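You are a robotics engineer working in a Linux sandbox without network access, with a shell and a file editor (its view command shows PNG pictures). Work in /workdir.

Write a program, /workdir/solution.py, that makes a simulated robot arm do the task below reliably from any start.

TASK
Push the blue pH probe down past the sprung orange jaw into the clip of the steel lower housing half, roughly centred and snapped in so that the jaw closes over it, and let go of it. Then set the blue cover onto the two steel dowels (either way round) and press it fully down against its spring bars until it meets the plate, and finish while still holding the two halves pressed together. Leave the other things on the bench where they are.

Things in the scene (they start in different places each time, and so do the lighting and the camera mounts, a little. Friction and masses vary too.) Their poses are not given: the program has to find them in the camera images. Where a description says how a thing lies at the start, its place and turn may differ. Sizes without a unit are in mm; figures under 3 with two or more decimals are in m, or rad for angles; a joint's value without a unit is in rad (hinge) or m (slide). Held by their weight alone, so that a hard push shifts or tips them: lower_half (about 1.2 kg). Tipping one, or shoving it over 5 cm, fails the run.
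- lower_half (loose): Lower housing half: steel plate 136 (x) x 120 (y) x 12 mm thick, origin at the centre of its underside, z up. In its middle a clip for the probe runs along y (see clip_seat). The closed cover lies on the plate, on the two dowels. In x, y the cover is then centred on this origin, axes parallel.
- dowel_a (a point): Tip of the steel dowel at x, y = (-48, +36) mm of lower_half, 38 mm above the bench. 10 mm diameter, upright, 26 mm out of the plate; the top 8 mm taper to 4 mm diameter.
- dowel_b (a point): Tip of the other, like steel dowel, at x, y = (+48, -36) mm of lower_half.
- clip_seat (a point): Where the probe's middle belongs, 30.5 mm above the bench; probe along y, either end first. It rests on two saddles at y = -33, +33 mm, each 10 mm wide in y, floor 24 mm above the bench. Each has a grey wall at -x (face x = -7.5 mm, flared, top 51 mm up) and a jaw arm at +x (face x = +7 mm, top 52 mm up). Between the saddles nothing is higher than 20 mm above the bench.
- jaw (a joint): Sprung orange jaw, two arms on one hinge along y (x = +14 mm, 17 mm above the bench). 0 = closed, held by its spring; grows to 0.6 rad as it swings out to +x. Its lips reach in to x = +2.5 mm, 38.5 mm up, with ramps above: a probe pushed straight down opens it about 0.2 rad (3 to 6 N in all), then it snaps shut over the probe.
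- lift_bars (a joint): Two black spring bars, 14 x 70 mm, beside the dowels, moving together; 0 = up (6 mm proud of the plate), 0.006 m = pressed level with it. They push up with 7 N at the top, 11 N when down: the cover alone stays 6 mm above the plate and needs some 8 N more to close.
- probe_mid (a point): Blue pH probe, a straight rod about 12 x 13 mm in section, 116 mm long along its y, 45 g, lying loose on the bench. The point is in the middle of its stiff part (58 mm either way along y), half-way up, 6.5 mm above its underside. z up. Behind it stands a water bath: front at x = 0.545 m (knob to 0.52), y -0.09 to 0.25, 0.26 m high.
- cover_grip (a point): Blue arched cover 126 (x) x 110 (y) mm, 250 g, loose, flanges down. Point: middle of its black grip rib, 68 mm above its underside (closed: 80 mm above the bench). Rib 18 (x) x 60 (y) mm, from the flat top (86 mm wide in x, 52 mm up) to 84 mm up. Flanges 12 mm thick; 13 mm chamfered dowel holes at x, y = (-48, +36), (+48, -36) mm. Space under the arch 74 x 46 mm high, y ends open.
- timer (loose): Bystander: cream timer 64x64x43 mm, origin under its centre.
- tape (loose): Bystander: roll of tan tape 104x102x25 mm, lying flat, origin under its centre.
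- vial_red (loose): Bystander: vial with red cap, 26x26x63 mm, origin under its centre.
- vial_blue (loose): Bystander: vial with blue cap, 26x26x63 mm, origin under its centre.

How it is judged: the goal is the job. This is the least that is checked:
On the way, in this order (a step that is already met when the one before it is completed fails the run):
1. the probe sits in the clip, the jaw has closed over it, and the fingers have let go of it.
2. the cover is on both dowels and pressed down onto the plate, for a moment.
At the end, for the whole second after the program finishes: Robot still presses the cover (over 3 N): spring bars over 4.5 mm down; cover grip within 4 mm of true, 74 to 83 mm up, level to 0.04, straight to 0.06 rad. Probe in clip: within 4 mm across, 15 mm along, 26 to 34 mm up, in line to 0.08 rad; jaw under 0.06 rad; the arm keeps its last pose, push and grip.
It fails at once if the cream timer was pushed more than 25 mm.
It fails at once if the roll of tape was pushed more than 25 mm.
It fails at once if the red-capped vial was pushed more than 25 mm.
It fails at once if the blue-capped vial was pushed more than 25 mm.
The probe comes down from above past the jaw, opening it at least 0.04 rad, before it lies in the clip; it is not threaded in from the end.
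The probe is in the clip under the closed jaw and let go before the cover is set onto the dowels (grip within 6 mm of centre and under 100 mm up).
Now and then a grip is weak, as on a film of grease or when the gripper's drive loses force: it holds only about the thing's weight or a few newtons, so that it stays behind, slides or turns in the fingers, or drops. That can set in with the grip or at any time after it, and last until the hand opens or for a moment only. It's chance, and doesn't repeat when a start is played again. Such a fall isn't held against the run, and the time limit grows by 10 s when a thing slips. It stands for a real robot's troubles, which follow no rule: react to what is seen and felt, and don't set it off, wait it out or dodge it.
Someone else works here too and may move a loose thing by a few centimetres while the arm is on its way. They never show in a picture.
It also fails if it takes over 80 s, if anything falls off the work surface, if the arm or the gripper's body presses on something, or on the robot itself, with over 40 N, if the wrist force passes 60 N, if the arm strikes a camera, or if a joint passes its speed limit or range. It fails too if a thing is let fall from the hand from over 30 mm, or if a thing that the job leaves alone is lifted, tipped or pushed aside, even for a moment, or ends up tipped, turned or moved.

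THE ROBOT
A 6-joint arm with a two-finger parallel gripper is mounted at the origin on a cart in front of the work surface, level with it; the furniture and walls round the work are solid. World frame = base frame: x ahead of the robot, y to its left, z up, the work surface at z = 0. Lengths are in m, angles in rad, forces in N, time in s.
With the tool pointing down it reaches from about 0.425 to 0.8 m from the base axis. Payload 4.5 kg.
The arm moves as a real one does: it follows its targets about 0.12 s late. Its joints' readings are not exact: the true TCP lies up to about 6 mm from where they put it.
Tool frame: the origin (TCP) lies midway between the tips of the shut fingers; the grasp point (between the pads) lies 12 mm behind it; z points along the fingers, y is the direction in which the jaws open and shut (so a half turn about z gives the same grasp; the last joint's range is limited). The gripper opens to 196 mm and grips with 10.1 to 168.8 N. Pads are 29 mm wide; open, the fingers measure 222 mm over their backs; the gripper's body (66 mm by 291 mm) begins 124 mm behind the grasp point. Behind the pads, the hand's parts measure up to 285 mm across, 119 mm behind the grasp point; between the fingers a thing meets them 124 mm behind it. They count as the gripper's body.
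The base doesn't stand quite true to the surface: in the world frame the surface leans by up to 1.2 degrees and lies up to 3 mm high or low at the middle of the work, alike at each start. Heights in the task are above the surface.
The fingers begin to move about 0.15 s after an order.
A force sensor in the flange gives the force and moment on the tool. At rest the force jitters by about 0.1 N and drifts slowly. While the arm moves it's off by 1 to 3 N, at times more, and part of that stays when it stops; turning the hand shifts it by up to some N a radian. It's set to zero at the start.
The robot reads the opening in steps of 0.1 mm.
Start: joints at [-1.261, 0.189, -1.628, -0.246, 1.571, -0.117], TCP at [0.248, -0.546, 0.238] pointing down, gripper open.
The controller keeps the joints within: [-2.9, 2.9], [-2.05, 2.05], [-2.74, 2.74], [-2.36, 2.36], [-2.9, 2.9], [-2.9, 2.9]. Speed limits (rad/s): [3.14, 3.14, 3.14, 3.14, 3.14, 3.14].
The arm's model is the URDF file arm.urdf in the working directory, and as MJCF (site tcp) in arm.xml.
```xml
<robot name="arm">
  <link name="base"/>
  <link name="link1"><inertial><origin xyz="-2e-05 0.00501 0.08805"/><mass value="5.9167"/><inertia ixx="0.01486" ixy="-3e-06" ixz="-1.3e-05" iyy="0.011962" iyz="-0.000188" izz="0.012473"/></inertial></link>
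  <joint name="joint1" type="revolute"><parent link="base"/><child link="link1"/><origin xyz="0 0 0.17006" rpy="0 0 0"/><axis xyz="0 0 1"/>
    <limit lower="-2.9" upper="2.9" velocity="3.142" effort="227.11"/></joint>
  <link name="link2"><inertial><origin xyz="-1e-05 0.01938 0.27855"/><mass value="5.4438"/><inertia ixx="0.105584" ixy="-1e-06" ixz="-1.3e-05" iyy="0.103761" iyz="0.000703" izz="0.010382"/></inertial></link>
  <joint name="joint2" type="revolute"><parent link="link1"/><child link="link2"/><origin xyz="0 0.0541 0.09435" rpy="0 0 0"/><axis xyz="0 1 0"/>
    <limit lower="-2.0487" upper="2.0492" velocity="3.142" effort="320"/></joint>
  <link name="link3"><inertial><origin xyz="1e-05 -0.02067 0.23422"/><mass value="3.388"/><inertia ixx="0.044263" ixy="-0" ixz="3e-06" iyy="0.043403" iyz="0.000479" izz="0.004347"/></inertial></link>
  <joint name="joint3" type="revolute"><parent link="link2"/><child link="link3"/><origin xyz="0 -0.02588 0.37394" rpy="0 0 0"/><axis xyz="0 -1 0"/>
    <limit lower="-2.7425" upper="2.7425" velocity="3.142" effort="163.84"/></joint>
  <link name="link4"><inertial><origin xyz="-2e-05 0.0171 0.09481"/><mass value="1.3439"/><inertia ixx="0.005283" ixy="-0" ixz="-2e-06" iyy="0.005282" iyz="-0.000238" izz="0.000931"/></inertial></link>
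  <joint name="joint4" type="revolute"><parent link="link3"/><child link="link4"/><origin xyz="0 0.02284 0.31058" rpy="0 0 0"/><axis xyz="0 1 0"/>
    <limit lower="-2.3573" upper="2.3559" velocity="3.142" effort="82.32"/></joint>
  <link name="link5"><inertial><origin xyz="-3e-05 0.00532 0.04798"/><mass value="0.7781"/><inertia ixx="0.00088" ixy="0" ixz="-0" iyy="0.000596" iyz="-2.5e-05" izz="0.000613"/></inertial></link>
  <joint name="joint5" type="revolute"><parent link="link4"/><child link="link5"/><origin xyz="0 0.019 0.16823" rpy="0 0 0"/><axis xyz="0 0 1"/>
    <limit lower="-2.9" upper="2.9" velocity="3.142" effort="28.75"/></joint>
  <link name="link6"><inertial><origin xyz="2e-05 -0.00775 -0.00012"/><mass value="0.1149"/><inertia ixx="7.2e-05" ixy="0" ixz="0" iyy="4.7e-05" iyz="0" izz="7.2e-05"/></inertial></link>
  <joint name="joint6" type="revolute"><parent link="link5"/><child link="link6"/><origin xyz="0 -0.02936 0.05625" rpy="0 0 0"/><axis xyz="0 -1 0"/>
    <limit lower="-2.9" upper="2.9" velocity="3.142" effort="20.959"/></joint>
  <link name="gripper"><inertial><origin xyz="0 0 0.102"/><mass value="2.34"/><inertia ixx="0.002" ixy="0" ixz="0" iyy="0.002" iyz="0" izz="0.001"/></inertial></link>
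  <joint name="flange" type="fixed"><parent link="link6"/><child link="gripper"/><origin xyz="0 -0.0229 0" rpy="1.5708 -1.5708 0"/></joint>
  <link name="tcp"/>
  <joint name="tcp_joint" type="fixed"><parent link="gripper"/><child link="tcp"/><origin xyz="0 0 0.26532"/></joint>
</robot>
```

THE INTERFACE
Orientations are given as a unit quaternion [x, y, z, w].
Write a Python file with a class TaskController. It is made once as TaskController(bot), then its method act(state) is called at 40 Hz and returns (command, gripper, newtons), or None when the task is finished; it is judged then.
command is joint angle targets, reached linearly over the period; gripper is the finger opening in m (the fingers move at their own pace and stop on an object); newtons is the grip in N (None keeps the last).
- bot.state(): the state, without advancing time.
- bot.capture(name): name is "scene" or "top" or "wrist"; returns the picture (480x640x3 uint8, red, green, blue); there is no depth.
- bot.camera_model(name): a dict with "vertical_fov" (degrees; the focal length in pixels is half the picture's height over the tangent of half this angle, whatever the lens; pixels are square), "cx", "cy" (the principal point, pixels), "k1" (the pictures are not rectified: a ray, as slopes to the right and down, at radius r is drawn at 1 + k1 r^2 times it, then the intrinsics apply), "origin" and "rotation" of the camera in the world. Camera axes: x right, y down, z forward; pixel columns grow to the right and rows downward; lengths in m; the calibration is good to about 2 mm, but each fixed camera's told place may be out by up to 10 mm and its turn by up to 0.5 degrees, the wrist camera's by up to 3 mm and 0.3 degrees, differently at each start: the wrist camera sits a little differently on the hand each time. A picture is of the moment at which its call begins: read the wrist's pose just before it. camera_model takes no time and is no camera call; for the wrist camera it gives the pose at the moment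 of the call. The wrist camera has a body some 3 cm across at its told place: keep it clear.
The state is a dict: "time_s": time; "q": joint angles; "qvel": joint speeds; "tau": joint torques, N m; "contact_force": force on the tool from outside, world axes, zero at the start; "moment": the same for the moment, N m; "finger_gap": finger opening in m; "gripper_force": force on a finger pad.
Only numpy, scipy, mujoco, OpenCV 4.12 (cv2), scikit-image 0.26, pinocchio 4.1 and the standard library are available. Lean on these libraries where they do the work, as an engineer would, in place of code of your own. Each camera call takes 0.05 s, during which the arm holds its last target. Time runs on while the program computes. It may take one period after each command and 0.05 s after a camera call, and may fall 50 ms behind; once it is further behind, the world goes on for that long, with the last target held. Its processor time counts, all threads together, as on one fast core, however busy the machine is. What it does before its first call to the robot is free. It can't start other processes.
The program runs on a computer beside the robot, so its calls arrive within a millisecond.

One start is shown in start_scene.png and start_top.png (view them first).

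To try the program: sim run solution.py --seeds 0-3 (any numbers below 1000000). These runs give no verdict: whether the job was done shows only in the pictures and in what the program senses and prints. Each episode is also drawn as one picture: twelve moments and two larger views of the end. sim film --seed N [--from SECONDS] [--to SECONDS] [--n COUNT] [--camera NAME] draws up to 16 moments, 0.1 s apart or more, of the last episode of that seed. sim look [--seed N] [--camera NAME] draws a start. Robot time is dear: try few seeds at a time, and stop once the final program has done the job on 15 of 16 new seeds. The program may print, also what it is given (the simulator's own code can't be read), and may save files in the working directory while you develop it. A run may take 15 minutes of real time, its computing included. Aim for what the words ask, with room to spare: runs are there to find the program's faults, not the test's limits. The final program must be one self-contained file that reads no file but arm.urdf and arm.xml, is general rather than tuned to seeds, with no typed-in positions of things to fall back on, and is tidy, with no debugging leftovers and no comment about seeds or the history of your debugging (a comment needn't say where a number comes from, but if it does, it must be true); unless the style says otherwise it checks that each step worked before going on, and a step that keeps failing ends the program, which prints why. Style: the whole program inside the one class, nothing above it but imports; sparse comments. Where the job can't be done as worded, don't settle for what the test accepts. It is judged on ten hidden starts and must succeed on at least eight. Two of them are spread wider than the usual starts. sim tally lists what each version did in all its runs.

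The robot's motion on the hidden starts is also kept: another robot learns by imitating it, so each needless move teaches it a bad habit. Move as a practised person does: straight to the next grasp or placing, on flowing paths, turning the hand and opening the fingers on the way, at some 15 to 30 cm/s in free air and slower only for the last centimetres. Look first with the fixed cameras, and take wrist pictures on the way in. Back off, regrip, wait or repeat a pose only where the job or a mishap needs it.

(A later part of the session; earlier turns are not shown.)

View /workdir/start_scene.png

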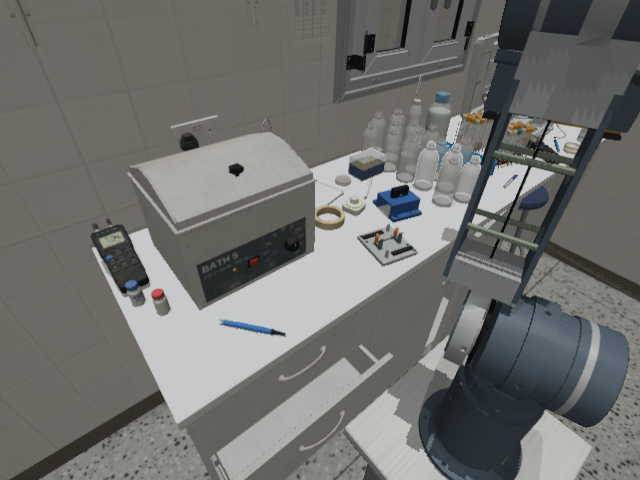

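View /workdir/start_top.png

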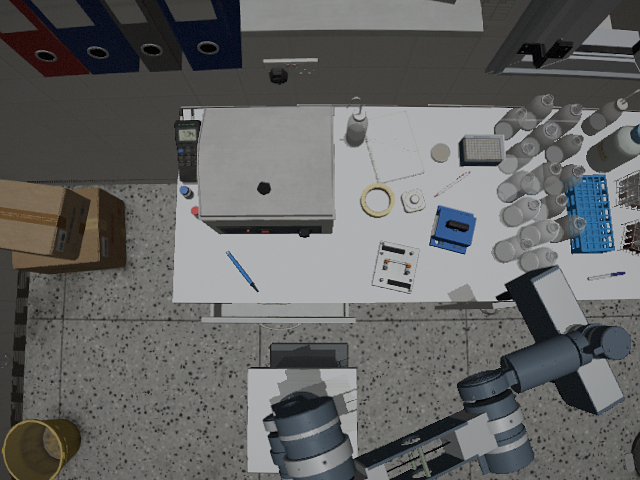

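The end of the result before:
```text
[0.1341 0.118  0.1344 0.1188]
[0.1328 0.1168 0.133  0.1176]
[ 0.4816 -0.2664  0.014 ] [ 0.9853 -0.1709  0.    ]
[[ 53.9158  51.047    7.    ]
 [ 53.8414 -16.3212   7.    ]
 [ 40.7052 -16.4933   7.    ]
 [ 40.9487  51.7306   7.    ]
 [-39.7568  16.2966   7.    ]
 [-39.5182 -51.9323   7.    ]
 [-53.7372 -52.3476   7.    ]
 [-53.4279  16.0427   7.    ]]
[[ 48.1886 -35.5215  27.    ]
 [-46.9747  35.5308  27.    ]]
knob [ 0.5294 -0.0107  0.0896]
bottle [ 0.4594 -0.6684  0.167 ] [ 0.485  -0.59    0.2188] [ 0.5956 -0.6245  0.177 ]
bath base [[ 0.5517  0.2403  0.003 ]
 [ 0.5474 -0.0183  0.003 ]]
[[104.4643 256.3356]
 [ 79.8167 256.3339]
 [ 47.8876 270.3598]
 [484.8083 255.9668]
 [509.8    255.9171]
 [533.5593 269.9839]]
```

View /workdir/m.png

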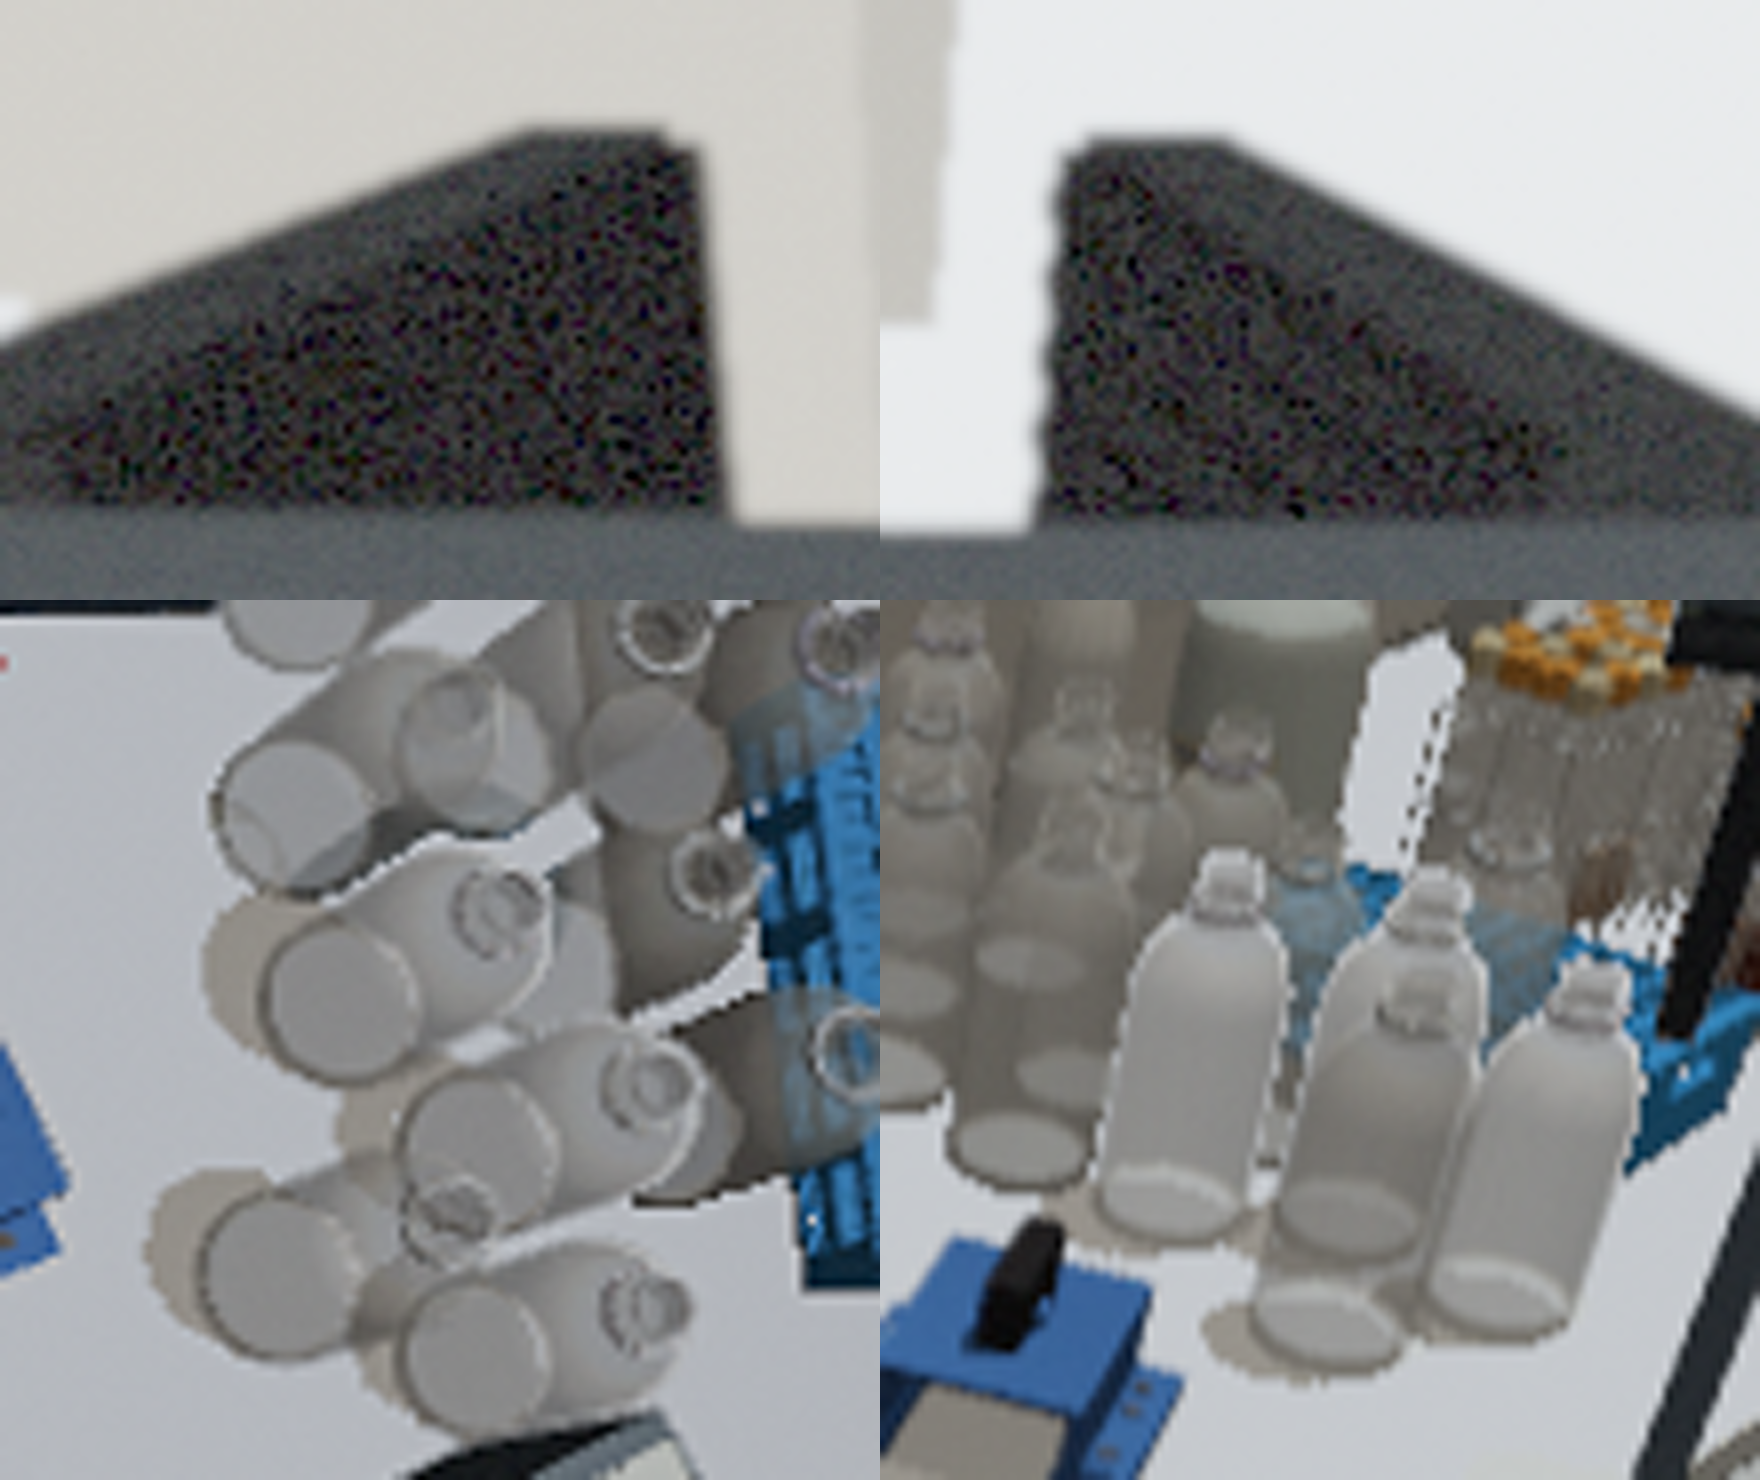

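```bash
cd /workdir; cat > solution.py <<'E'
import itertools
from collections import deque
from types import SimpleNamespace

import cv2
import mujoco
import numpy as np
from scipy.spatial.transform import Rotation


class TaskController:
    """Clips the pH probe into the lower housing half, then presses the cover on.

    Frames are 4x4 matrices; a pose is (x, y, z, yaw, pitch, roll). The hand frame sits at
    the TCP, z up the fingers, x towards the wrist camera. Boxes are (low, high) corners in mm.
    The job is one generator that yields once per control period.
    """

    DT = 0.025
    FREE_SPEED, TURN_SPEED, FEEL_SPEED = 0.28, 1.6, 0.014
    TRIES = 5
    PROBE_WIDTH, PROBE_LENGTH, PROBE_HALF = 0.012, 0.116, 0.0065
    SEAT_Z, PLATE_Z, ROOF_Z, RIB_WIDTH = 0.0305, 0.012, 0.052, 0.018
    PRESS_FORCE = 22.0
    FLIP = np.diag([1.0, -1.0, -1.0])

    BATH = [(545, -90, 0), (900, 250, 260)]
    FURNITURE = [BATH, [(520, -45, 0), (545, 20, 120)], [(410, -900, 0), (900, -570, 172)]]
    SHAPES = {
        "probe": dict(colour="blue", level=0.0, rest=0.0065, area=(600, 3500),
                      boxes=[[(-6.2, -56, -1), (6.2, 56, 1)]], gaps=[]),
        "plate": dict(colour="dark", level=0.017, rest=0.0, area=(400, 2500),
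                      boxes=[[(41, -17, 12), (55, 53, 18)], [(-55, -53, 12), (-41, 17, 18)]], gaps=[]),
        "cover": dict(colour="blue", level=0.04, rest=0.0, area=(4000, 40000),
                      boxes=[[(37, -55, 0), (63, 55, 12)], [(-63, -55, 0), (-37, 55, 12)],
                             [(37, -55, 12), (43, 55, 52)], [(-43, -55, 12), (-37, 55, 52)],
                             [(-43, -55, 46), (43, 55, 52)]],
                      gaps=[[(-9, -30, 52), (9, 30, 83.5)]]),
    }

    def __init__(self, bot):
        cv2.setNumThreads(1)
        self.bot = bot
        self.model = mujoco.MjModel.from_xml_path("arm.xml")
        self.data = mujoco.MjData(self.model)
        self.shapes = {name: self._shape(**spec) for name, spec in self.SHAPES.items()}
        self.body_points = np.vstack(
            [self._wire([(-33, -146, 131), (33, 146, 240)]),
             self._wire([(50, -35, 228), (87, 1, 264)]),
             self._wire([(-45, -45, 240), (45, 45, 370)])])
        self.finger_points = self._wire([(-15.5, 0, 0), (15.5, 13, 131)])
        self.weights = np.hanning(20)[1:-1] / np.hanning(20).sum()
        self.mount_fix = np.eye(4)
        self.things, self.vials = {}, {}
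        self.held = None
        self.route, self.catch_up = [], 0
        self.forces = deque(maxlen=10)
        self.opening, self.grip = 0.196, 30.0
        self.command = None
        self.script = self._job()

    def act(self, state):
        self.state = state
        self.hand = self._hand_frame(state["q"])
        self.forces.append(np.array(state["contact_force"]))
        if self.command is None:
            self.command = np.array(state["q"])
            self._halt(self._pose(self.hand))
        try:
            next(self.script)
        except StopIteration:
            return None
        except RuntimeError as reason:
            print(f"Stopped: {reason}")
            return None
        for _ in range(1 + self.catch_up):
            self._advance()
        self.catch_up = 0
        joints = np.clip(self._joints(self._frame(self.target)), *self._joint_range(0.02))
        step = joints - self.command
        self.command = self.command + step / max(1.0, np.abs(step).max() / (2.8 * self.DT))
        return self.command, self.opening, self.grip

    # ---- the job

    def _job(self):
        self._survey()
        for name, place in (("probe", self._clip_probe), ("cover", self._close_cover)):
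            for _ in range(self.TRIES):
                trouble = (yield from self._pick(name)) or (yield from place())
                if not trouble:
                    break
                print(f"{self.state['time_s']:.1f} s: {trouble}")
                yield from self._find_again(name)
                if name == "probe" and self._seated():
                    break
            else:
                raise RuntimeError(f"the {name} failed {self.TRIES} times, last: {trouble}")
        print("Probe clipped in, cover pressed down.")

    def _survey(self):
        top = self._picture("top")
        self._calibrate_mount(self._picture("wrist"))
        self._spot_vials(top)
        for name in self.shapes:
            if not (self._find(name, top) or self._find(name, self._picture("scene"))):
                raise RuntimeError(f"the {name} is not to be seen")

    def _pick(self, name):
        """Grips the thing; returns what went wrong, if anything."""
        grasp = self.grasp = self._choose_grasp(name)
        self.opening, self.grip = grasp.opening, 25.0 if name == "probe" else 60.0

        def look():
            view = self._picture("wrist")
            self._spot_vials(view)
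            seen = self._track(name, view)
            if seen:
                self.grasp = self._choose_grasp(name, self.grasp)
                self.opening = self.grasp.opening
            return self.grasp.pose if seen else None

        if name == "probe":
            way = [(0.03, 0.12, 0), (0.008, 0.055, 0.16), (0, 0.022, 0.09), (0, 0.008, 0.035)]
            looks = [0.2, 0.12, 0.06]
        else:
            way = [(0.03, 0.085, 0), (0, 0.055, 0.14), (0, 0.016, 0.09), (0, 0.004, 0.035)]
            looks = [0.14, 0.095, 0.065]
        trouble = yield from self._approach(grasp.pose, way, looks, look)
        if trouble:
            return f"{trouble} on the way to the {name}"
        grasp = self.grasp
        depth = 0.0 if grasp.perched else 0.014
        touched = yield from self._feel_down(depth, self.FEEL_SPEED, 3.0)
        pose = self._pose(self.hand)
        if touched and pose[2] > grasp.pose[2] + 0.010:
            return f"the fingers landed on something at the {name}"
        sunk = pose[2] - grasp.pose[2] if touched else 0.0
        if touched:
            self._halt(np.r_[self.target[:2], pose[2] + 0.0006, self.target[3:]])
        self.things[name][2, 3] += sunk
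        self.route = [(self.lead - [grasp.draw, 0, 0, 0, 0, 0], 0.06)]
        gap = yield from self._close()
        if abs(gap - grasp.width) > 0.004:
            return f"the fingers closed to {gap * 1000:.0f} mm on the {name}"
        if self.state["gripper_force"] < 0.5 * self.grip:
            return f"the grip on the {name} is weak"
        self.held = SimpleNamespace(name=name, frame=self._as_gripped(name, grasp))
        return None

    def _as_gripped(self, name, grasp):
        """Where the thing sits in the hand once the pads have centred it."""
        frame = grasp.frame.copy()
        found = np.linalg.inv(self.hand) @ self.things[name]
        frame[[0, 2], 3] = found[[0, 2], 3] if not grasp.draw else frame[[0, 2], 3]
        return frame

    def _clip_probe(self):
        way = [(0.02, 0.085, 0), (0, 0.05, 0.13), (0, 0.026, 0.07)]
        trouble = yield from self._carry(way, [0.16, 0.1, 0.062])
        if trouble:
            return trouble
        tare = self._tare()
        self.route = [(self._off(self.goal, 0, 0.004), 0.028)]
        stopped = yield from self._feel_down(0.004, 0.012, 11.0, tare)
        height = self.hand[2, 3] - self.goal[2]
        felt = stopped and abs(height) < 0.004
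        if stopped:
            self._halt(np.r_[self.target[:2], self.hand[2, 3], self.target[3:]])
        self.things["probe"] = self.hand @ self.held.frame
        yield from self._let_go()
        if not felt:
            return "the probe did not come to rest on the saddles"
        return (yield from self._check_clip())

    def _check_clip(self):
        """Looks back at the probe while leaving for the cover."""
        self.things["probe"] = self.things["plate"] @ self._shift(0, 0, self.SEAT_Z)
        ends = self._apply(self.things["probe"], np.array([[0, -0.07, 0], [0, 0.07, 0]]))
        self.route = self._travel(self._off(self._choose_grasp("cover").pose, 0.03, 0.085))
        while self.hand[2, 3] < 0.09 or not self._in_sight(ends):
            if len(self.route) == 0:
                return None
            yield
        view = yield from self._picture_on_the_move()
        self._track("plate", view)
        if self._track("probe", view) and not self._seated():
            return "the probe is not down in the clip"
        return None

    def _seated(self):
        probe = np.linalg.inv(self.things["plate"]) @ self.things["probe"]
        x, y, z = probe[:3, 3]
        return abs(x) < 0.004 and abs(y) < 0.013 and abs(z - self.SEAT_Z) < 0.008 and abs(probe[0, 1]) < 0.06

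    def _close_cover(self):
        way = [(0.075, 0.056, 0), (0.025, 0.054, 0.16), (0, 0.048, 0.1), (0, 0.03, 0.05)]
        for _ in range(3):
            trouble = yield from self._carry(way, [0.11, 0.078])
            if trouble:
                return trouble
            tare = self._tare()
            self.route = [(self._off(self.goal, 0, 0.007), 0.028)]
            yield from self._feel_down(0.0, self.FEEL_SPEED, 15.0, tare)
            if not self._holding():
                return "the cover slipped out of the fingers"
            if self.hand[2, 3] - self.goal[2] < 0.009 and (yield from self._press(tare)):
                return None
            print(f"{self.state['time_s']:.1f} s: the cover did not go down, looking again")
            self._halt(self._pose(self.hand))
        raise RuntimeError("the cover does not go down on the dowels")

    def _press(self, tare):
        """Holds the pressing force until it is steady; true if the cover is then down."""
        pose, steady = self.target.copy(), 0
        pose[2] = max(pose[2], self.hand[2, 3] - 0.0012)
        for _ in range(int(8 / self.DT)):
            error = self.PRESS_FORCE - (self.forces[-1][2] - tare[2])
            pose[2] -= self.DT * (0.0003 * error + 0.001 * max(0, error - 12))
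            self._halt(pose)
            steady = steady + 1 if abs(error) < 2.5 else 0
            if steady > 14:
                return self.hand[2, 3] - self.goal[2] < 0.004 and self._holding()
            yield
        return False

    def _carry(self, way, looks):
        """Brings the held thing over its place on the lower half."""
        name = self.held.name

        def look():
            view = self._picture("wrist")
            self._track_held(view)
            return self._place_pose(name, self.held.frame, self.turn) if self._track("plate", view) else None

        self.turn = self._choose_turn(name, self.held.frame, self.target)[1]
        trouble = yield from self._approach(self._place_pose(name, self.held.frame, self.turn), way, looks, look)
        return trouble and f"{trouble} while carrying the {name}"

    def _holding(self):
        return self.state["finger_gap"] > self.grasp.width - 0.004

    def _close(self):
        self.opening = max(0.0, self.grasp.width - 0.03)
        gaps = deque(maxlen=3)
        for tick in range(60):
            yield
            gaps.append(self.state["finger_gap"])
            if tick > 8 and np.ptp(gaps) < 0.0003:
                break
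        return gaps[-1]

    def _let_go(self):
        self.held = None
        self.opening = self.grasp.width + 0.02
        for _ in range(30):
            if self.state["finger_gap"] > self.grasp.width + 0.006:
                break
            yield

    def _find_again(self, name):
        """After a mishap: frees the hand, rises and looks for the thing."""
        self._halt(self._pose(self.hand))
        if self.held:
            self.things[name] = self.hand @ self.held.frame
            if self._holding():
                yield from self._set_down()
        yield from self._let_go()
        self.opening = max(self.opening, self.grasp.opening)
        here = self._pose(self.hand)
        above = self._off(np.r_[here[:2], 0.2, here[3], 0, 0], 0.04, 0)
        above[0] = min(above[0], 0.45) if above[1] > -0.2 else above[0]
        above[:2] *= max(1.0, 0.4 / np.hypot(*above[:2]))
        self.route = self._travel(above)
        yield from self._settle()
        for camera in ("wrist", "top", "scene"):
            view = self._picture(camera)
            if camera == "wrist":
                self._track("plate", view)
            if self._find(name, view):
                return
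        self.route = self._travel(np.array([0.3, 0.3 if here[1] < -0.05 else -0.4, 0.24, 0, 0, 0]))
        yield from self._settle()
        if not any(self._find(name, self._picture(camera)) for camera in ("top", "scene")):
            raise RuntimeError(f"the {name} is lost")

    def _set_down(self):
        self.goal = self.target.copy()
        yield from self._feel_down(self.hand[2, 3] + 0.01, 0.028, 5.0)
        self._halt(self._pose(self.hand))

    # ---- choosing grasps

    def _choose_grasp(self, name, current=None):
        """The plainest grasp that clears the surroundings, here and at the lower half.

        The hand is too wide to grip the probe squarely near the bath. There it leans away,
        comes in askew so that the closing pads swing the probe round, or takes it by the ends.
        """
        thing = self.things[name]
        if name == "probe":
            kinds = [(False, skew) for skew in np.arange(-4, 5) * 0.2] + [(True, skew) for skew in (-0.08, 0, 0.08)]
            leans = np.arange(-2, 6) * 0.07
        else:
            kinds, leans = [(False, 0.0)], [0.0, 0.12, -0.12, 0.24]
        perched = thing[2, 3] > self.shapes[name].rest + 0.018 and name == "probe"
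        heading = np.arctan2(thing[1, 1], thing[0, 1])
        options = []
        for (by_ends, skew), lean, half in itertools.product(kinds, leans, (0, 1)):
            turn = (half + 0.5 * by_ends) * np.pi
            yaw = self._unwrap(heading + turn + skew, thing[:3, 3])
            cost = 0.7 * by_ends + abs(skew) * (3 if by_ends or perched else 1) + 1.5 * abs(lean)
            cost += 0.08 * abs(yaw - (0.0 if by_ends else np.pi / 2))
            cost += 0.08 * abs(yaw - self.target[3]) if current is None else 0.8 * abs(yaw - current.pose[3])
            options.append((cost, by_ends, skew, lean, turn, yaw))
        best, wanted = None, 0.008 if current else 0.014
        for _, by_ends, skew, lean, turn, yaw in sorted(options):
            grasp = self._grasp(name, by_ends, skew, lean, turn, yaw, perched)
            floor = best.room if best else -np.inf
            grasp.room = self._room(grasp.pose, grasp.opening)
            if grasp.room > floor:
                grasp.room = min(grasp.room, self._reach_room(self._off(grasp.pose, 0.008, 0.05)))
            if grasp.room > floor:
                grasp.room = min(grasp.room, self._choose_turn(name, grasp.frame, grasp.pose)[0])
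            if grasp.room > floor:
                best = grasp
                if best.room >= wanted:
                    break
        return best

    def _grasp(self, name, by_ends, skew, lean, turn, yaw, perched):
        thing = self.things[name]
        width = self.RIB_WIDTH if name == "cover" else self.PROBE_LENGTH if by_ends else self.PROBE_WIDTH
        height = self.ROOF_Z if name == "cover" else -self.PROBE_HALF
        local = self._frame([0, 0, height + 0.0155 * abs(np.sin(lean)), turn + np.pi / 2, -lean, 0])
        pose = self._pose(thing @ self._frame([0, 0, 0, skew, 0, 0]) @ local)
        pose[3] = yaw
        span = width if by_ends else (width + 0.031 * abs(np.sin(skew))) / np.cos(skew)
        draw = 0.0
        if skew and not by_ends and -0.1 < pose[1] + 0.058 * np.tan(yaw) * abs(np.cos(yaw)) < 0.26:
            draw = max(0.0, pose[0] + 0.062 * abs(np.cos(yaw)) - self.BATH[0][0] / 1000)
        return SimpleNamespace(pose=pose, frame=np.linalg.inv(local), width=width, opening=span + 0.026,
                               draw=draw, perched=perched, by_ends=by_ends)

    def _place_pose(self, name, held, turn):
        seat = self._frame([0, 0, self.SEAT_Z if name == "probe" else self.PLATE_Z, turn, 0, 0])
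        return self._pose(self.things["plate"] @ seat @ np.linalg.inv(held))

    def _choose_turn(self, name, held, start):
        """Which way round to place the thing: (room, turn). The camera had best face the bath's side."""
        options = []
        for turn in (0.0, np.pi):
            pose = self._place_pose(name, held, turn)
            room = self._room(pose, 0.04 if abs(held[1, 1]) < 0.7 else 0.136)
            cost = 0.2 * abs(pose[3] - start[3]) - np.sin(pose[3]) - np.cos(pose[3])
            options.append((-min(room, 0.008), cost, room, turn))
        return min(options)[2:]

    def _room(self, pose, opening, reach=True):
        """Clearance of the hand from the furniture and vials, and of the arm from its limits."""
        finger = self.finger_points + [0, opening / 2, 0]
        points = self._apply(self._frame(pose), np.vstack([self.body_points, finger, finger * [1, -1, 1]]))
        boxes = [np.array(box) / 1000 for box in self.FURNITURE]
        boxes += [np.array([[x - 0.013, y - 0.013, 0], [x + 0.013, y + 0.013, 0.063]]) for x, y in self.vials.values()]
        points = np.ascontiguousarray(points.T)
        room = min(np.maximum(low[:, None] - points, points - high[:, None]).max(0).min() for low, high in boxes)
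        return min(room, self._reach_room(pose)) if reach else room

    def _reach_room(self, pose):
        joints = self._joints(self._frame(pose))
        low, high = self._joint_range(0.0)
        return 0.25 * min((joints - low).min(), (high - joints).min()) - 0.002

    # ---- motion

    def _approach(self, goal, way, looks, look):
        """Flies to the goal along `way`, rows of (back, up, speed), correcting by wrist pictures."""
        self.goal, looks, seen = goal, list(looks), False

        def descent(rows):
            return [(self._off(self.goal, back, up), speed or self.FREE_SPEED) for back, up, speed in rows]

        def start(first):
            travel = self._travel(descent(way[first:])[0][0])
            self.route = travel + descent(way[first + 1:]) + [(self._off(self.goal, 0, -0.004), self.FEEL_SPEED)]

        start(0)
        misses = 0
        while looks or self.target[2] > self.goal[2] + way[-1][1]:
            if self.held and not self._holding():
                return "a slip"
            if np.linalg.norm(self.forces[-1] - self.forces[0]) > 12:
                self._halt(self._off(self._pose(self.hand), 0, 0.004))
                yield from self._wait(0.2)
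                return "a bump"
            if looks and np.linalg.norm(self.hand[:3, 3] - self.goal[:3]) < looks[0]:
                reach = looks.pop(0)
                self.catch_up = int(self.moving)
                yield
                goal = look()
                self.catch_up = int(self.moving)
                seen = seen or goal is not None
                if goal is not None:
                    change, self.goal = goal - self.goal, goal
                    far = np.linalg.norm(change[:2]) > 0.007 or abs(change[3]) > 0.12
                    if far and len(self.route) < len(way) - 1 or abs(change[3]) > 0.6:
                        self._halt(self.target)
                        start(0 if self.held or abs(change[3]) > 0.6 else 1)
                        looks, misses = looks or [reach + 0.01], misses + 1
                    else:
                        left = len(self.route) - len(way) - 1
                        self.route = [(p + change * (i >= left), v) for i, (p, v) in enumerate(self.route)]
                        self.lead = self.lead + change * (left < 0 and not far)
                if not looks and not seen or misses > 4:
                    return "no clear sight"
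            yield
        return None

    def _travel(self, end):
        """Route to `end`: up, across and round the bath, as low and direct as there is room for."""
        start, best = self.lead, None
        opening = max(self.opening, 0.11 if self.held else 0.0)
        if np.linalg.norm(end[:2] - start[:2]) < 0.06 and abs(end[3] - start[3]) < 0.4 and start[2] > end[2] - 0.03:
            return [(end, 0.15)]
        for high, lane in itertools.product((False, True), (None, 0.45, 0.41)):
            poses = [start, np.r_[start[:2], max(start[2], 0.165 if high else min(end[2], 0.12) - 0.012), start[3:]]]
            last = np.r_[end[:2], max(end[2], 0.165 if high else 0), end[3:]]
            corners = sorted((y - start[1]) / (end[1] - start[1] + 1e-9) for y in (-0.13, 0.29)) if lane else []
            first = poses[1]
            for share in corners:
                if 0 < share < 1:
                    poses.append(first + share * (last - first))
                    poses[-1][0] = min(poses[-1][0], lane)
            poses += [last, end]
            samples = [a + t * (b - a) for a, b in zip(poses[1:-2], poses[2:-1]) for t in np.linspace(0, 1, 12)[1:-1]]
            room = min(self._room(pose, opening, reach=False) for pose in samples)
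            if best is None or room > best[0]:
                best = room, poses
            if room > 0.022:
                break
        return [(pose, 0.22 if i == 0 else self.FREE_SPEED) for i, pose in enumerate(best[1][1:])]

    def _feel_down(self, depth, speed, limit, tare=None):
        """Sinks to `depth` below the goal; true if a force of `limit` came first."""
        tare = self._tare() if tare is None else tare
        self.route = [leg for leg in self.route if self.goal[2] < leg[0][2] < self.lead[2]]
        self.route.append((self._off(self.goal, 0, -depth), speed))
        if self.lead[2] < self.goal[2] - depth:
            self.lead = self.route[-1][0]
        while self.route or self.target[2] > self.lead[2] + 0.0003:
            if self.forces[-1][2] - tare[2] > limit or np.linalg.norm(self.forces[-1] - tare) > limit + 12:
                return True
            yield
        return False

    def _tare(self):
        return np.median(self.forces, axis=0)

    def _advance(self):
        """Moves a lead point along the route; the target is its smoothed trail."""
        time = self.DT
        while self.route and time > 0:
            pose, speed = self.route[0]
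            rest = pose - self.lead
            needed = max(np.linalg.norm(rest[:3]) / speed, np.linalg.norm(rest[3:]) / self.TURN_SPEED)
            if needed <= time:
                self.route.pop(0)
            self.lead = self.lead + rest * (time / max(needed, time))
            time -= needed
        self.trail.append(self.lead)
        target = self.weights @ np.array(self.trail)
        self.moving = np.abs(target - self.target).max() > 1e-5
        self.target = target

    def _halt(self, pose):
        self.route, self.moving = [], False
        self.lead, self.target = pose.copy(), pose.copy()
        self.trail = deque([self.lead] * len(self.weights), maxlen=len(self.weights))

    def _settle(self):
        yield
        while self.route or self.moving:
            yield

    def _wait(self, seconds):
        for _ in range(round(seconds / self.DT)):
            yield

    # ---- kinematics

    def _hand_frame(self, joints):
        self.data.qpos[:] = joints
        mujoco.mj_kinematics(self.model, self.data)
        frame = np.eye(4)
        frame[:3, :3] = self.data.site("tcp").xmat.reshape(3, 3) @ self.FLIP
        frame[:3, 3] = self.data.site("tcp").xpos
        return frame

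    def _joints(self, frame):
        """Closed-form inverse kinematics, elbow up."""
        upper, fore = 0.37394, 0.31058
        x, y, z = (frame[:3, :3] @ self.FLIP).T
        wrist = frame[:3, 3] - 0.31758 * z
        pan = np.arctan2(wrist[1], wrist[0]) - np.arcsin(0.07006 / np.hypot(*wrist[:2]))
        out, side = np.array([[np.cos(pan), np.sin(pan), 0], [-np.sin(pan), np.cos(pan), 0]])
        slope = np.arctan2(-z[2], z @ out)
        link = out * np.sin(slope) + [0, 0, np.cos(slope)]
        joint = wrist - 0.22448 * link
        r, h = joint @ out, joint[2] - 0.26441
        elbow = np.arccos(np.clip((r * r + h * h - upper ** 2 - fore ** 2) / (2 * upper * fore), -1, 1))
        lift = np.arctan2(r, h) - np.arctan2(fore * np.sin(elbow), upper + fore * np.cos(elbow))
        return np.array([pan, lift, -elbow, slope - lift - elbow, np.arccos(-z @ side), np.arctan2(-y @ link, x @ link)])

    def _joint_range(self, margin):
        return self.model.jnt_range[:, 0] + margin, self.model.jnt_range[:, 1] - margin

    @staticmethod
    def _frame(pose):
        frame = np.eye(4)
        frame[:3, :3] = Rotation.from_euler("ZYX", pose[3:]).as_matrix()
        frame[:3, 3] = pose[:3]
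        return frame

    def _pose(self, frame):
        yaw, pitch, roll = Rotation.from_matrix(frame[:3, :3]).as_euler("ZYX")
        return np.r_[frame[:3, 3], self._unwrap(yaw, frame[:3, 3]), pitch, roll]

    @staticmethod
    def _unwrap(yaw, point):
        """The equivalent yaw that lies within the last joint's turn at this point."""
        middle = np.arctan2(point[1], point[0]) - 0.14
        return middle + (yaw - middle + np.pi) % (2 * np.pi) - np.pi

    @staticmethod
    def _off(pose, back, up):
        return pose + [-back * np.cos(pose[3]), -back * np.sin(pose[3]), up, 0, 0, 0]

    def _shift(self, x, y, z):
        return self._frame([x, y, z, 0, 0, 0])

    @staticmethod
    def _apply(frame, points):
        return points @ frame[:3, :3].T + frame[:3, 3]

    # ---- shapes

    @staticmethod
    def _corners(box):
        return np.array(list(itertools.product(*np.transpose(box)))) / 1000

    @staticmethod
    def _edges(box, spacing):
        """Points along a box's edges, each with the edge's direction and its two faces' normals."""
        box, rows, axes = np.array(box) / 1000, [], np.eye(3)
        for along, i, j in itertools.product(range(3), (0, 1), (0, 1)):
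            a, b = (along + 1) % 3, (along + 2) % 3
            count = max(1, round((box[1, along] - box[0, along]) / spacing))
            for t in np.linspace(*box[:, along], 2 * count + 1)[1::2]:
                point = t * axes[along] + box[i, a] * axes[a] + box[j, b] * axes[b]
                rows.append([point, axes[along], (2 * i - 1) * axes[a], (2 * j - 1) * axes[b]])
        return np.array(rows)

    def _wire(self, box):
        return np.vstack([self._corners(box), self._edges(box, 0.016)[:, 0]])

    def _shape(self, boxes, gaps, spacing=0.003, **traits):
        edges = [self._edges(box, spacing) for box in boxes + gaps]
        signs = [np.full(len(e), 1 if i < len(boxes) else -1) for i, e in enumerate(edges)]
        return SimpleNamespace(corners=np.array([self._corners(box) for box in boxes + gaps]), solid=len(boxes),
                               edges=np.vstack(edges), signs=np.concatenate(signs), **traits)

    def _finger_boxes(self, gap, length):
        half = gap * 500
        return [[(-width, min(s * half, s * outer), 0), (width, max(s * half, s * outer), length)]
                for s in (-1, 1) for width, half, outer in ((14.5, half, half + 2), (15.5, half + 2, half + 13))]

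    # ---- vision

    def _camera(self, name):
        model = self.bot.camera_model(name)
        frame = np.eye(4)
        frame[:3, :3] = Rotation.from_quat(model["rotation"]).as_matrix()
        frame[:3, 3] = model["origin"]
        view = SimpleNamespace(frame=frame, focal=240 / np.tan(np.radians(model["vertical_fov"]) / 2),
                               centre=np.array([model["cx"], model["cy"]]), k1=model["k1"], wrist=name == "wrist")
        if view.wrist:
            state = self.bot.state()
            view.hand, view.gap = self._hand_frame(state["q"]), state["finger_gap"]
            view.frame = view.hand @ self.mount_fix @ np.linalg.inv(view.hand) @ frame
        return view

    def _picture(self, name):
        view = self._camera(name)
        return self._digest(view, self.bot.capture(name))

    def _picture_on_the_move(self):
        self.catch_up = 1
        yield
        self.catch_up = 1
        return self._picture("wrist")

    def _digest(self, view, image):
        """Adds the colour maps, and the mask of what the hand leaves open to view."""
        if view.wrist:
            edge = self._project(view, self._apply(view.hand, np.array([[0.033, -0.017, 0.131]])))
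            image = image[:int(edge[0, 1]) - 2]
        red, green, blue = cv2.split(image.astype(np.float32))
        grey = (red + green + blue) / 3
        size = 41 if view.wrist else 11
        is_blue = blue - red > 0.22 * (blue + red) + 6
        is_dark = (grey < 0.38 * cv2.dilate(grey, np.ones((size, size), np.uint8))) & ~is_blue
        view.levels = {"blue": blue - red, "dark": -grey}
        view.masks = {"blue": is_blue.astype(np.uint8), "dark": is_dark.astype(np.uint8),
                      "red": (red > 1.7 * np.maximum(green, blue) + 10).astype(np.uint8)}
        view.open = np.ones(grey.shape, np.uint8)
        if view.wrist:
            fingers = np.array([self._corners(box) for box in self._finger_boxes(view.gap, 100)])
            self._paint(view.open, self._project(view, self._apply(view.hand, fingers)), 0)
            view.open = cv2.erode(view.open, np.ones((5, 7), np.uint8))
        return view

    def _project(self, view, points):
        local = (points - view.frame[:3, 3]) @ view.frame[:3, :3]
        ray = local[..., :2] / np.maximum(local[..., 2:], 0.01)
        square = np.minimum((ray * ray).sum(-1, keepdims=True), 1.2)
        return ray * (1 + view.k1 * square) * view.focal + view.centre

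    def _ground(self, view, pixels, height):
        drawn = ray = (pixels - view.centre) / view.focal
        for _ in range(5):
            ray = drawn / (1 + view.k1 * (ray * ray).sum(-1, keepdims=True))
        ray = np.c_[ray, np.ones(len(ray))] @ view.frame[:3, :3].T
        return view.frame[:3, 3] + ray * (height - view.frame[2, 3]) / ray[:, 2:]

    def _in_sight(self, points):
        view = self._camera("wrist")
        pixels = self._project(view, points)
        tips = self._project(view, self._apply(view.hand, np.array([0.0155, 0, 0])))
        return np.all((pixels > 5) & (pixels < [635, tips[1]]))

    @staticmethod
    def _paint(image, hulls, value):
        for hull in hulls:
            cv2.fillConvexPoly(image, cv2.convexHull(np.round(hull * 16).astype(np.int32)), value, shift=4)

    def _silhouette(self, shape, corners, size):
        image = np.zeros(size, np.uint8)
        self._paint(image, corners[:shape.solid], 1)
        self._paint(image, corners[shape.solid:], 0)
        return image

    @staticmethod
    def _sample(image, pixels, how=cv2.INTER_NEAREST):
        return cv2.remap(image, pixels.astype(np.float32), None, how)

    def _blobs(self, view, colour, height, areas):
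        """Centres of the patches of a colour on the bench whose area, in mm^2, is within `areas`."""
        _, _, stats, centres = cv2.connectedComponentsWithStats(view.masks[colour] & view.open)
        if len(stats) < 2:
            return []
        spots, right, below = (self._ground(view, centres[1:] + step, height) for step in ([0, 0], [1, 0], [0, 1]))
        area = stats[1:, 4] * np.linalg.norm(np.cross(right - spots, below - spots), axis=1) * 1e6
        x, y = spots[:, 0], spots[:, 1]
        in_bath = (x > 0.535) & (y > -0.09) & (y < 0.24)
        on_bench = (x > 0.32) & (x < 0.76) & (y > -0.62) & (y < 0.45) & ~in_bath
        return spots[on_bench & (area > areas[0]) & (area < areas[1])]

    def _spot_vials(self, view):
        for colour in ("red", "blue"):
            for spot in self._blobs(view, colour, 0.058, (350, 950)):
                away = np.linalg.norm(spot[:2] - self.things["probe"][:2, 3]) > 0.035 if view.wrist else True
                known = self.vials.get(colour)
                if spot[1] > 0 and away and (known is None or np.linalg.norm(spot[:2] - known) < 0.05):
                    self.vials[colour] = spot[:2]

    def _find(self, name, view):
        """Looks for the thing anywhere in the picture."""
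        shape, best = self.shapes[name], (0.45, None)
        for spot in self._blobs(view, shape.colour, shape.rest + shape.level, shape.area):
            guess = self._shift(*spot[:2], shape.rest)
            match = self._match(shape, view, view.open, guess, 0.06 if name == "plate" else 0.03, np.arange(30) * np.pi / 30)
            best = max(best, match, key=lambda m: m[0])
        if best[1] is None:
            return False
        self.things[name] = best[1]
        return not view.wrist or self._track(name, view)

    def _track(self, name, view):
        """Updates a thing on the bench from a wrist picture, near where it was last seen."""
        shape, clear = self.shapes[name], view.open
        if self.held:
            corners = self._apply(view.hand @ self.held.frame, self.shapes[self.held.name].corners)
            clear = clear.copy()
            self._paint(clear, self._project(view, corners), 0)
            clear = cv2.erode(clear, np.ones((7, 7), np.uint8))
        score, frame = self._match(shape, view, clear, self.things[name], 0.06, np.arange(-5, 6) * 0.09)
        if score < 0.2:
            return False
        frame, support, count = self._fit(shape, view, clear, frame, [0.02, 0.02, 0.008, 1e-4, 1e-4, 0.2])
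        if support < 0.6 or count < 30:
            return False
        self.things[name] = frame
        return True

    def _track_held(self, view):
        name = self.held.name
        if name == "cover":
            spread = [0.003, 0.01, 0.01, 1e-4, 1e-4, 0.03]
        else:
            spread = [0.005, 0.001, 0.0003, 1e-4, 1e-4, 0.1] if self.grasp.by_ends else [0.003, 0.02, 0.0003, 1e-4, 1e-4, 0.01]
        frame, support, count = self._fit(self.shapes[name], view, view.open, view.hand @ self.held.frame, spread, 20)
        if support > 0.6 and count > 15:
            self.held.frame = np.linalg.inv(view.hand) @ frame

    def _calibrate_mount(self, view):
        """Corrects the wrist camera's told place by where it sees the fingertips."""
        shape = self._shape(self._finger_boxes(view.gap, 30), [], 0.0015, colour="dark")
        frame, support, _ = self._fit(shape, view, np.ones_like(view.open), view.hand,
                                      [0.003, 0.003, 0.003, 1e-4, 1e-4, 0.005], 12)
        if support > 0.5:
            self.mount_fix = np.linalg.inv(frame) @ view.hand

    def _match(self, shape, view, clear, guess, reach, turns):
        """Template search over x, y and yaw in a plan view of the picture: (score, frame)."""
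        step, half = 0.002, 48
        wide = half + int(reach / step)
        origin = np.r_[guess[:2, 3], guess[2, 3] + shape.level]
        axis = np.arange(-wide, wide + 1) * step
        pixels = self._project(view, origin + np.dstack([*np.meshgrid(axis, axis), np.zeros((len(axis),) * 2)]))
        plan = (2 * self._sample(view.masks[shape.colour], pixels).astype(np.float32) - 1) * self._sample(clear, pixels)
        shifts = axis[half:-half]
        bias = 0.5 * np.hypot(*np.meshgrid(shifts, shifts))
        eye, best = view.frame[:3, 3], (-np.inf, None)
        for turn in turns:
            frame = guess @ self._frame([0, 0, 0, turn, 0, 0])
            rays = self._apply(frame, shape.corners) - eye
            flat = eye + rays * (origin[2] - eye[2]) / rays[..., 2:]
            inside = self._silhouette(shape, (flat - origin)[..., :2] / step + half, (2 * half + 1,) * 2)
            rim = cv2.dilate(inside, np.ones((9, 9), np.uint8)) - inside
            template = (inside / inside.sum() - rim / rim.sum()).astype(np.float32) / 2
            _, score, _, (i, j) = cv2.minMaxLoc(cv2.matchTemplate(plan, template, cv2.TM_CCORR) - bias)
            if score > best[0]:
                best = score, self._shift(shifts[i], shifts[j], 0) @ frame
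        return best

    def _fit(self, shape, view, clear, guess, spread, search=9):
        """Fits the shape's outline to the picture's edges: (frame, share of outline found, points).

        `spread` is the guess's uncertainty in its own x, y, z and turns about them.
        """
        frame, moved, spread = guess, np.zeros(7), np.r_[spread, 1.0]
        for search in (search, search, 4, 3):
            points, normals, pixels = self._outline(shape, view, clear, frame)
            if len(points) < 8:
                return guess, 0.0, 0
            errors, found = self._edge_offsets(view, shape.colour, clear, pixels, normals, search)
            if found.sum() < 8:
                return guess, 0.0, 0
            points, normals, pixels, errors = points[found], normals[found], pixels[found], errors[found]
            nudges = [np.tile(axis, (len(points), 1)) for axis in np.eye(3)] + [np.cross(axis, points) for axis in np.eye(3)]
            slopes = (self._project(view, self._apply(frame, points + 1e-5 * np.array(nudges))) - pixels) / 1e-5
            jacobian = np.c_[(slopes * normals).sum(-1).T, np.ones(len(points))]
            errors, weights = errors - moved[6], np.ones(len(points))
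            for _ in range(4):
                normal = jacobian.T * weights
                step = np.linalg.solve(normal @ jacobian + np.diag(spread ** -2), normal @ errors - moved / spread ** 2)
                residuals = errors - jacobian @ step
                weights = 1 / (1 + (residuals / (0.2 * search)) ** 2)
            moved += step
            frame = frame @ self._frame(np.r_[step[:3], step[5:2:-1]])
        count = np.sum(np.abs(residuals) < 1.5)
        return frame, count / len(found), count

    def _outline(self, shape, view, clear, frame):
        """The shape's visible outline: model points, outward picture normals and pixels."""
        points, along, face_a, face_b = shape.edges.transpose(1, 0, 2)
        sight = points - self._apply(np.linalg.inv(frame), view.frame[:3, 3])
        rim = (sight * face_a).sum(1) * (sight * face_b).sum(1) < 0
        points, outward = points[rim], (face_a + face_b)[rim] * shape.signs[rim, None]
        trio = np.array([points, points + 1e-4 * along[rim], points + 1e-4 * outward])
        pixels, ahead, outside = self._project(view, self._apply(frame, trio))
        normals = (ahead - pixels)[:, ::-1] * [1, -1]
        normals *= np.sign((normals * (outside - pixels)).sum(1, keepdims=True))
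        normals /= np.linalg.norm(normals, axis=1, keepdims=True) + 1e-12
        drawn = self._silhouette(shape, self._project(view, self._apply(frame, shape.corners)), clear.shape)
        sides = pixels[:, None] + normals[:, None] * [[-2.5], [2.5]]
        keep = (self._sample(drawn, sides) == [1, 0]).all(1) & self._sample(clear, sides).all(1)
        return points[keep], normals[keep], pixels[keep]

    def _edge_offsets(self, view, colour, clear, pixels, normals, search):
        """Distance along each normal to where the colour ends, and whether it does."""
        offsets = np.arange(-search - 2, search + 2.25, 0.5)
        lines = pixels[:, None] + normals[:, None] * offsets[:, None]
        level = self._sample(view.levels[colour], lines, cv2.INTER_LINEAR)
        mask, clear = self._sample(view.masks[colour], lines), self._sample(clear, lines)
        drop = level[:, 2:-6] - level[:, 6:-2]
        valid = (mask[:, :-8] > mask[:, 8:]) & (clear[:, :-8] & clear[:, 8:] > 0)
        offsets, rows = offsets[4:-4], np.arange(len(pixels))
        peak = np.argmax((drop * valid / (1 + (offsets / search) ** 2))[:, 1:-1], axis=1) + 1
        before, at, after = (drop[rows, peak + i] for i in (-1, 0, 1))
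        fine = np.clip(0.5 * (after - before) / np.maximum(2 * at - before - after, 1e-3), -1, 1)
        return offsets[peak] + 0.5 * fine, valid[rows, peak] & (at > 0)
E
cat > t1.py <<'E'
import pickle,time,sys,cv2,numpy as np
from solution import TaskController as T
np.set_printoptions(precision=4,suppress=True,linewidth=150)
D=pickle.load(open('d/p1.pkl','rb'))
class Bot:
    def camera_model(s,n):return D[s.k if n=='wrist' else n][1]
    def capture(s,n):return D[s.k if n=='wrist' else n][0]
    def state(s):return D[s.k][2]
b=Bot();b.k='w0';c=T(b);t=time.time();c._survey();print('survey',time.time()-t,c._pose(c.mount_fix),c.vials)
for n,f in c.things.items():print(n,c._pose(f))
of=c._fit
def fit(sh,v,cl,g,sp,*a):
    r=of(sh,v,cl,g,sp,*a);r6=of(sh,v,cl,r[0],[.02,.02,.02,.1,.1,.2]);print('     ',r[1:],'6dof',c._pose(r6[0])[2],r6[0][:2,2]);return r
c._fit=fit
for k,n in [('c1','cover'),('c2','cover'),('p3','cover'),('c1','plate'),('c2','plate'),('p1','plate'),('p2','plate'),('p3','plate'),('r1','probe'),('r2','probe'),('r3','probe')]:
    b.k=k;t=time.time();v=c._picture('wrist');t1=time.time();ok=c._track(n,v);print(k,n,ok,c._pose(c.things[n]),round(t1-t,3),round(time.time()-t1,3))
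c._fit=of
for k in ['w0','c1','c2','p2','p3','r2']:
    b.k=k;c.mount_fix=np.eye(4);c._calibrate_mount(c._picture('wrist'));print(k,c._pose(c.mount_fix))
c._halt(c._pose(c._hand_frame(D['w0'][2]['q'])));t=time.time();g=c._choose_grasp('probe');print(g,time.time()-t)
E
python t1.py
```

```text
Traceback (most recent call last):
  File "/workdir/t1.py", line 9, in <module>
    b=Bot();b.k='w0';c=T(b);t=time.time();c._survey();print('survey',time.time()-t,c._pose(c.mount_fix),c.vials)
                                          ~~~~~~~~~^^
  File "/workdir/solution.py", line 103, in _survey
    self._calibrate_mount(self._picture("wrist"))
                          ~~~~~~~~~~~~~^^^^^^^^^
  File "/workdir/solution.py", line 594, in _picture
    return self._digest(view, self.bot.capture(name))
           ~~~~~~~~~~~~^^^^^^^^^^^^^^^^^^^^^^^^^^^^^^
  File "/workdir/solution.py", line 617, in _digest
    fingers = np.array([self._corners(box) for box in self._finger_boxes(view.gap, 100)])
                                                      ~~~~~~~~~~~~~~~~~~^^^^^^^^^^^^^^^
  File "/workdir/solution.py", line 575, in _finger_boxes
    for s in (-1, 1) for width, half, outer in ((14.5, half, half + 2), (15.5, half + 2, half + 13))]
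                                                       ^^^^
UnboundLocalError: cannot access local variable 'half' where it is not associated with a value
```

```bash
cd /workdir; python - <<'E'
s=open('solution.py').read()
s=s.replace("""        half = gap * 500
        return [[(-width, min(s * half, s * outer), 0), (width, max(s * half, s * outer), length)]
                for s in (-1, 1) for width, half, outer in ((14.5, half, half + 2), (15.5, half + 2, half + 13))]""",
"""        half = gap * 500
        return [[(-width, min(s * inner, s * outer), 0), (width, max(s * inner, s * outer), length)]
                for s in (-1, 1) for width, inner, outer in ((14.5, half, half + 2), (15.5, half + 2, half + 13))]""")
open('solution.py','w').write(s)
E
python t1.py
```

```text
survey 0.20486760139465332 [-0.0022  0.0025 -0.0007  0.0038  0.      0.    ] {'blue': array([0.6648, 0.345 ])}
probe [0.5238 0.225  0.0065 0.     0.     0.    ]
plate [ 0.4793 -0.2594  0.     -3.2463  0.      0.    ]
cover [ 0.5361 -0.449   0.      0.4189  0.      0.    ]
      (np.float64(0.984313725490196), np.int64(251)) 6dof -0.013133087887795266 [ 0.013  -0.0116]
c1 cover True [ 0.5348 -0.4533 -0.014   0.3734  0.      0.    ] 0.002 0.022
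      (np.float64(0.8666666666666667), np.int64(117)) 6dof -0.009461773131899352 [ 0.0148 -0.0112]
c2 cover True [ 0.5344 -0.454  -0.0102  0.3729  0.      0.    ] 0.002 0.021
      (np.float64(0.6886792452830188), np.int64(73)) 6dof -0.013657213988744445 [ 0.0226 -0.0379]
p3 cover True [ 0.5348 -0.4594 -0.0111  0.3769  0.      0.    ] 0.002 0.02
      (np.float64(1.0), np.int64(60)) 6dof -0.006025778491537298 [-0.0007 -0.0121]
c1 plate True [ 0.4813 -0.2629 -0.0028 -3.3053 -0.      0.    ] 0.002 0.017
      (np.float64(0.975609756097561), np.int64(40)) 6dof -0.0013983099211208334 [-0.0018  0.006 ]
c2 plate True [ 0.4796 -0.2619 -0.0013 -3.3096 -0.      0.    ] 0.002 0.016
      (np.float64(0.9833333333333333), np.int64(118)) 6dof -0.0017982720030701943 [ 0.0058 -0.0063]
p1 plate True [ 0.4788 -0.2623 -0.0018 -3.308  -0.      0.    ] 0.001 0.017
      (np.float64(0.975), np.int64(117)) 6dof -0.0015961925848007009 [ 0.0224 -0.0009]
p2 plate True [ 0.4785 -0.2622 -0.0015 -3.3071 -0.      0.    ] 0.002 0.017
      (np.float64(0.975), np.int64(117)) 6dof -0.001874063068067789 [ 0.0188 -0.0012]
p3 plate True [ 0.4794 -0.2636 -0.0016 -3.3081 -0.      0.    ] 0.002 0.017
      (np.float64(0.9404761904761905), np.int64(79)) 6dof 0.017590258666468177 [-0.0086 -0.0387]
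r1 probe True [ 0.5207  0.2203  0.0158 -0.0686 -0.      0.    ] 0.002 0.017
      (np.float64(0.9642857142857143), np.int64(81)) 6dof 0.016234567772040166 [-0.0153 -0.0542]
r2 probe True [ 0.5211  0.2204  0.0159 -0.0689 -0.      0.    ] 0.002 0.018
      (np.float64(0.9512195121951219), np.int64(39)) 6dof 0.010715851125651779 [ 0.0082 -0.0003]
r3 probe True [ 0.5214  0.221   0.0114 -0.0723 -0.      0.    ] 0.002 0.016
w0 [-0.0022  0.0025 -0.0007  0.0038  0.      0.    ]
c1 [-0.0024  0.0025  0.0001  0.0044  0.      0.    ]
c2 [-0.0019  0.0021  0.0007 -0.0008 -0.     -0.    ]
p2 [-0.0017  0.0026 -0.0021  0.0045 -0.      0.    ]
p3 [-0.0022  0.0025 -0.0006  0.005  -0.      0.    ]
r2 [-0.0022  0.0025 -0.0002  0.0048 -0.      0.    ]
namespace(pose=array([ 0.5214,  0.221 ,  0.0102, -0.0723, -0.35  ,  0.    ]), frame=array([[ 0.9394, -0.    ,  0.3429,  0.0004],
       [ 0.    ,  1.    ,  0.    ,  0.    ],
       [-0.3429,  0.    ,  0.9394,  0.0011],
       [ 0.    ,  0.    ,  0.    ,  1.    ]]), width=0.116, opening=0.14200000000000002, draw=0.0, perched=np.False_, by_ends=True, room=np.float64(0.014250613887095476)) 0.03937864303588867
```

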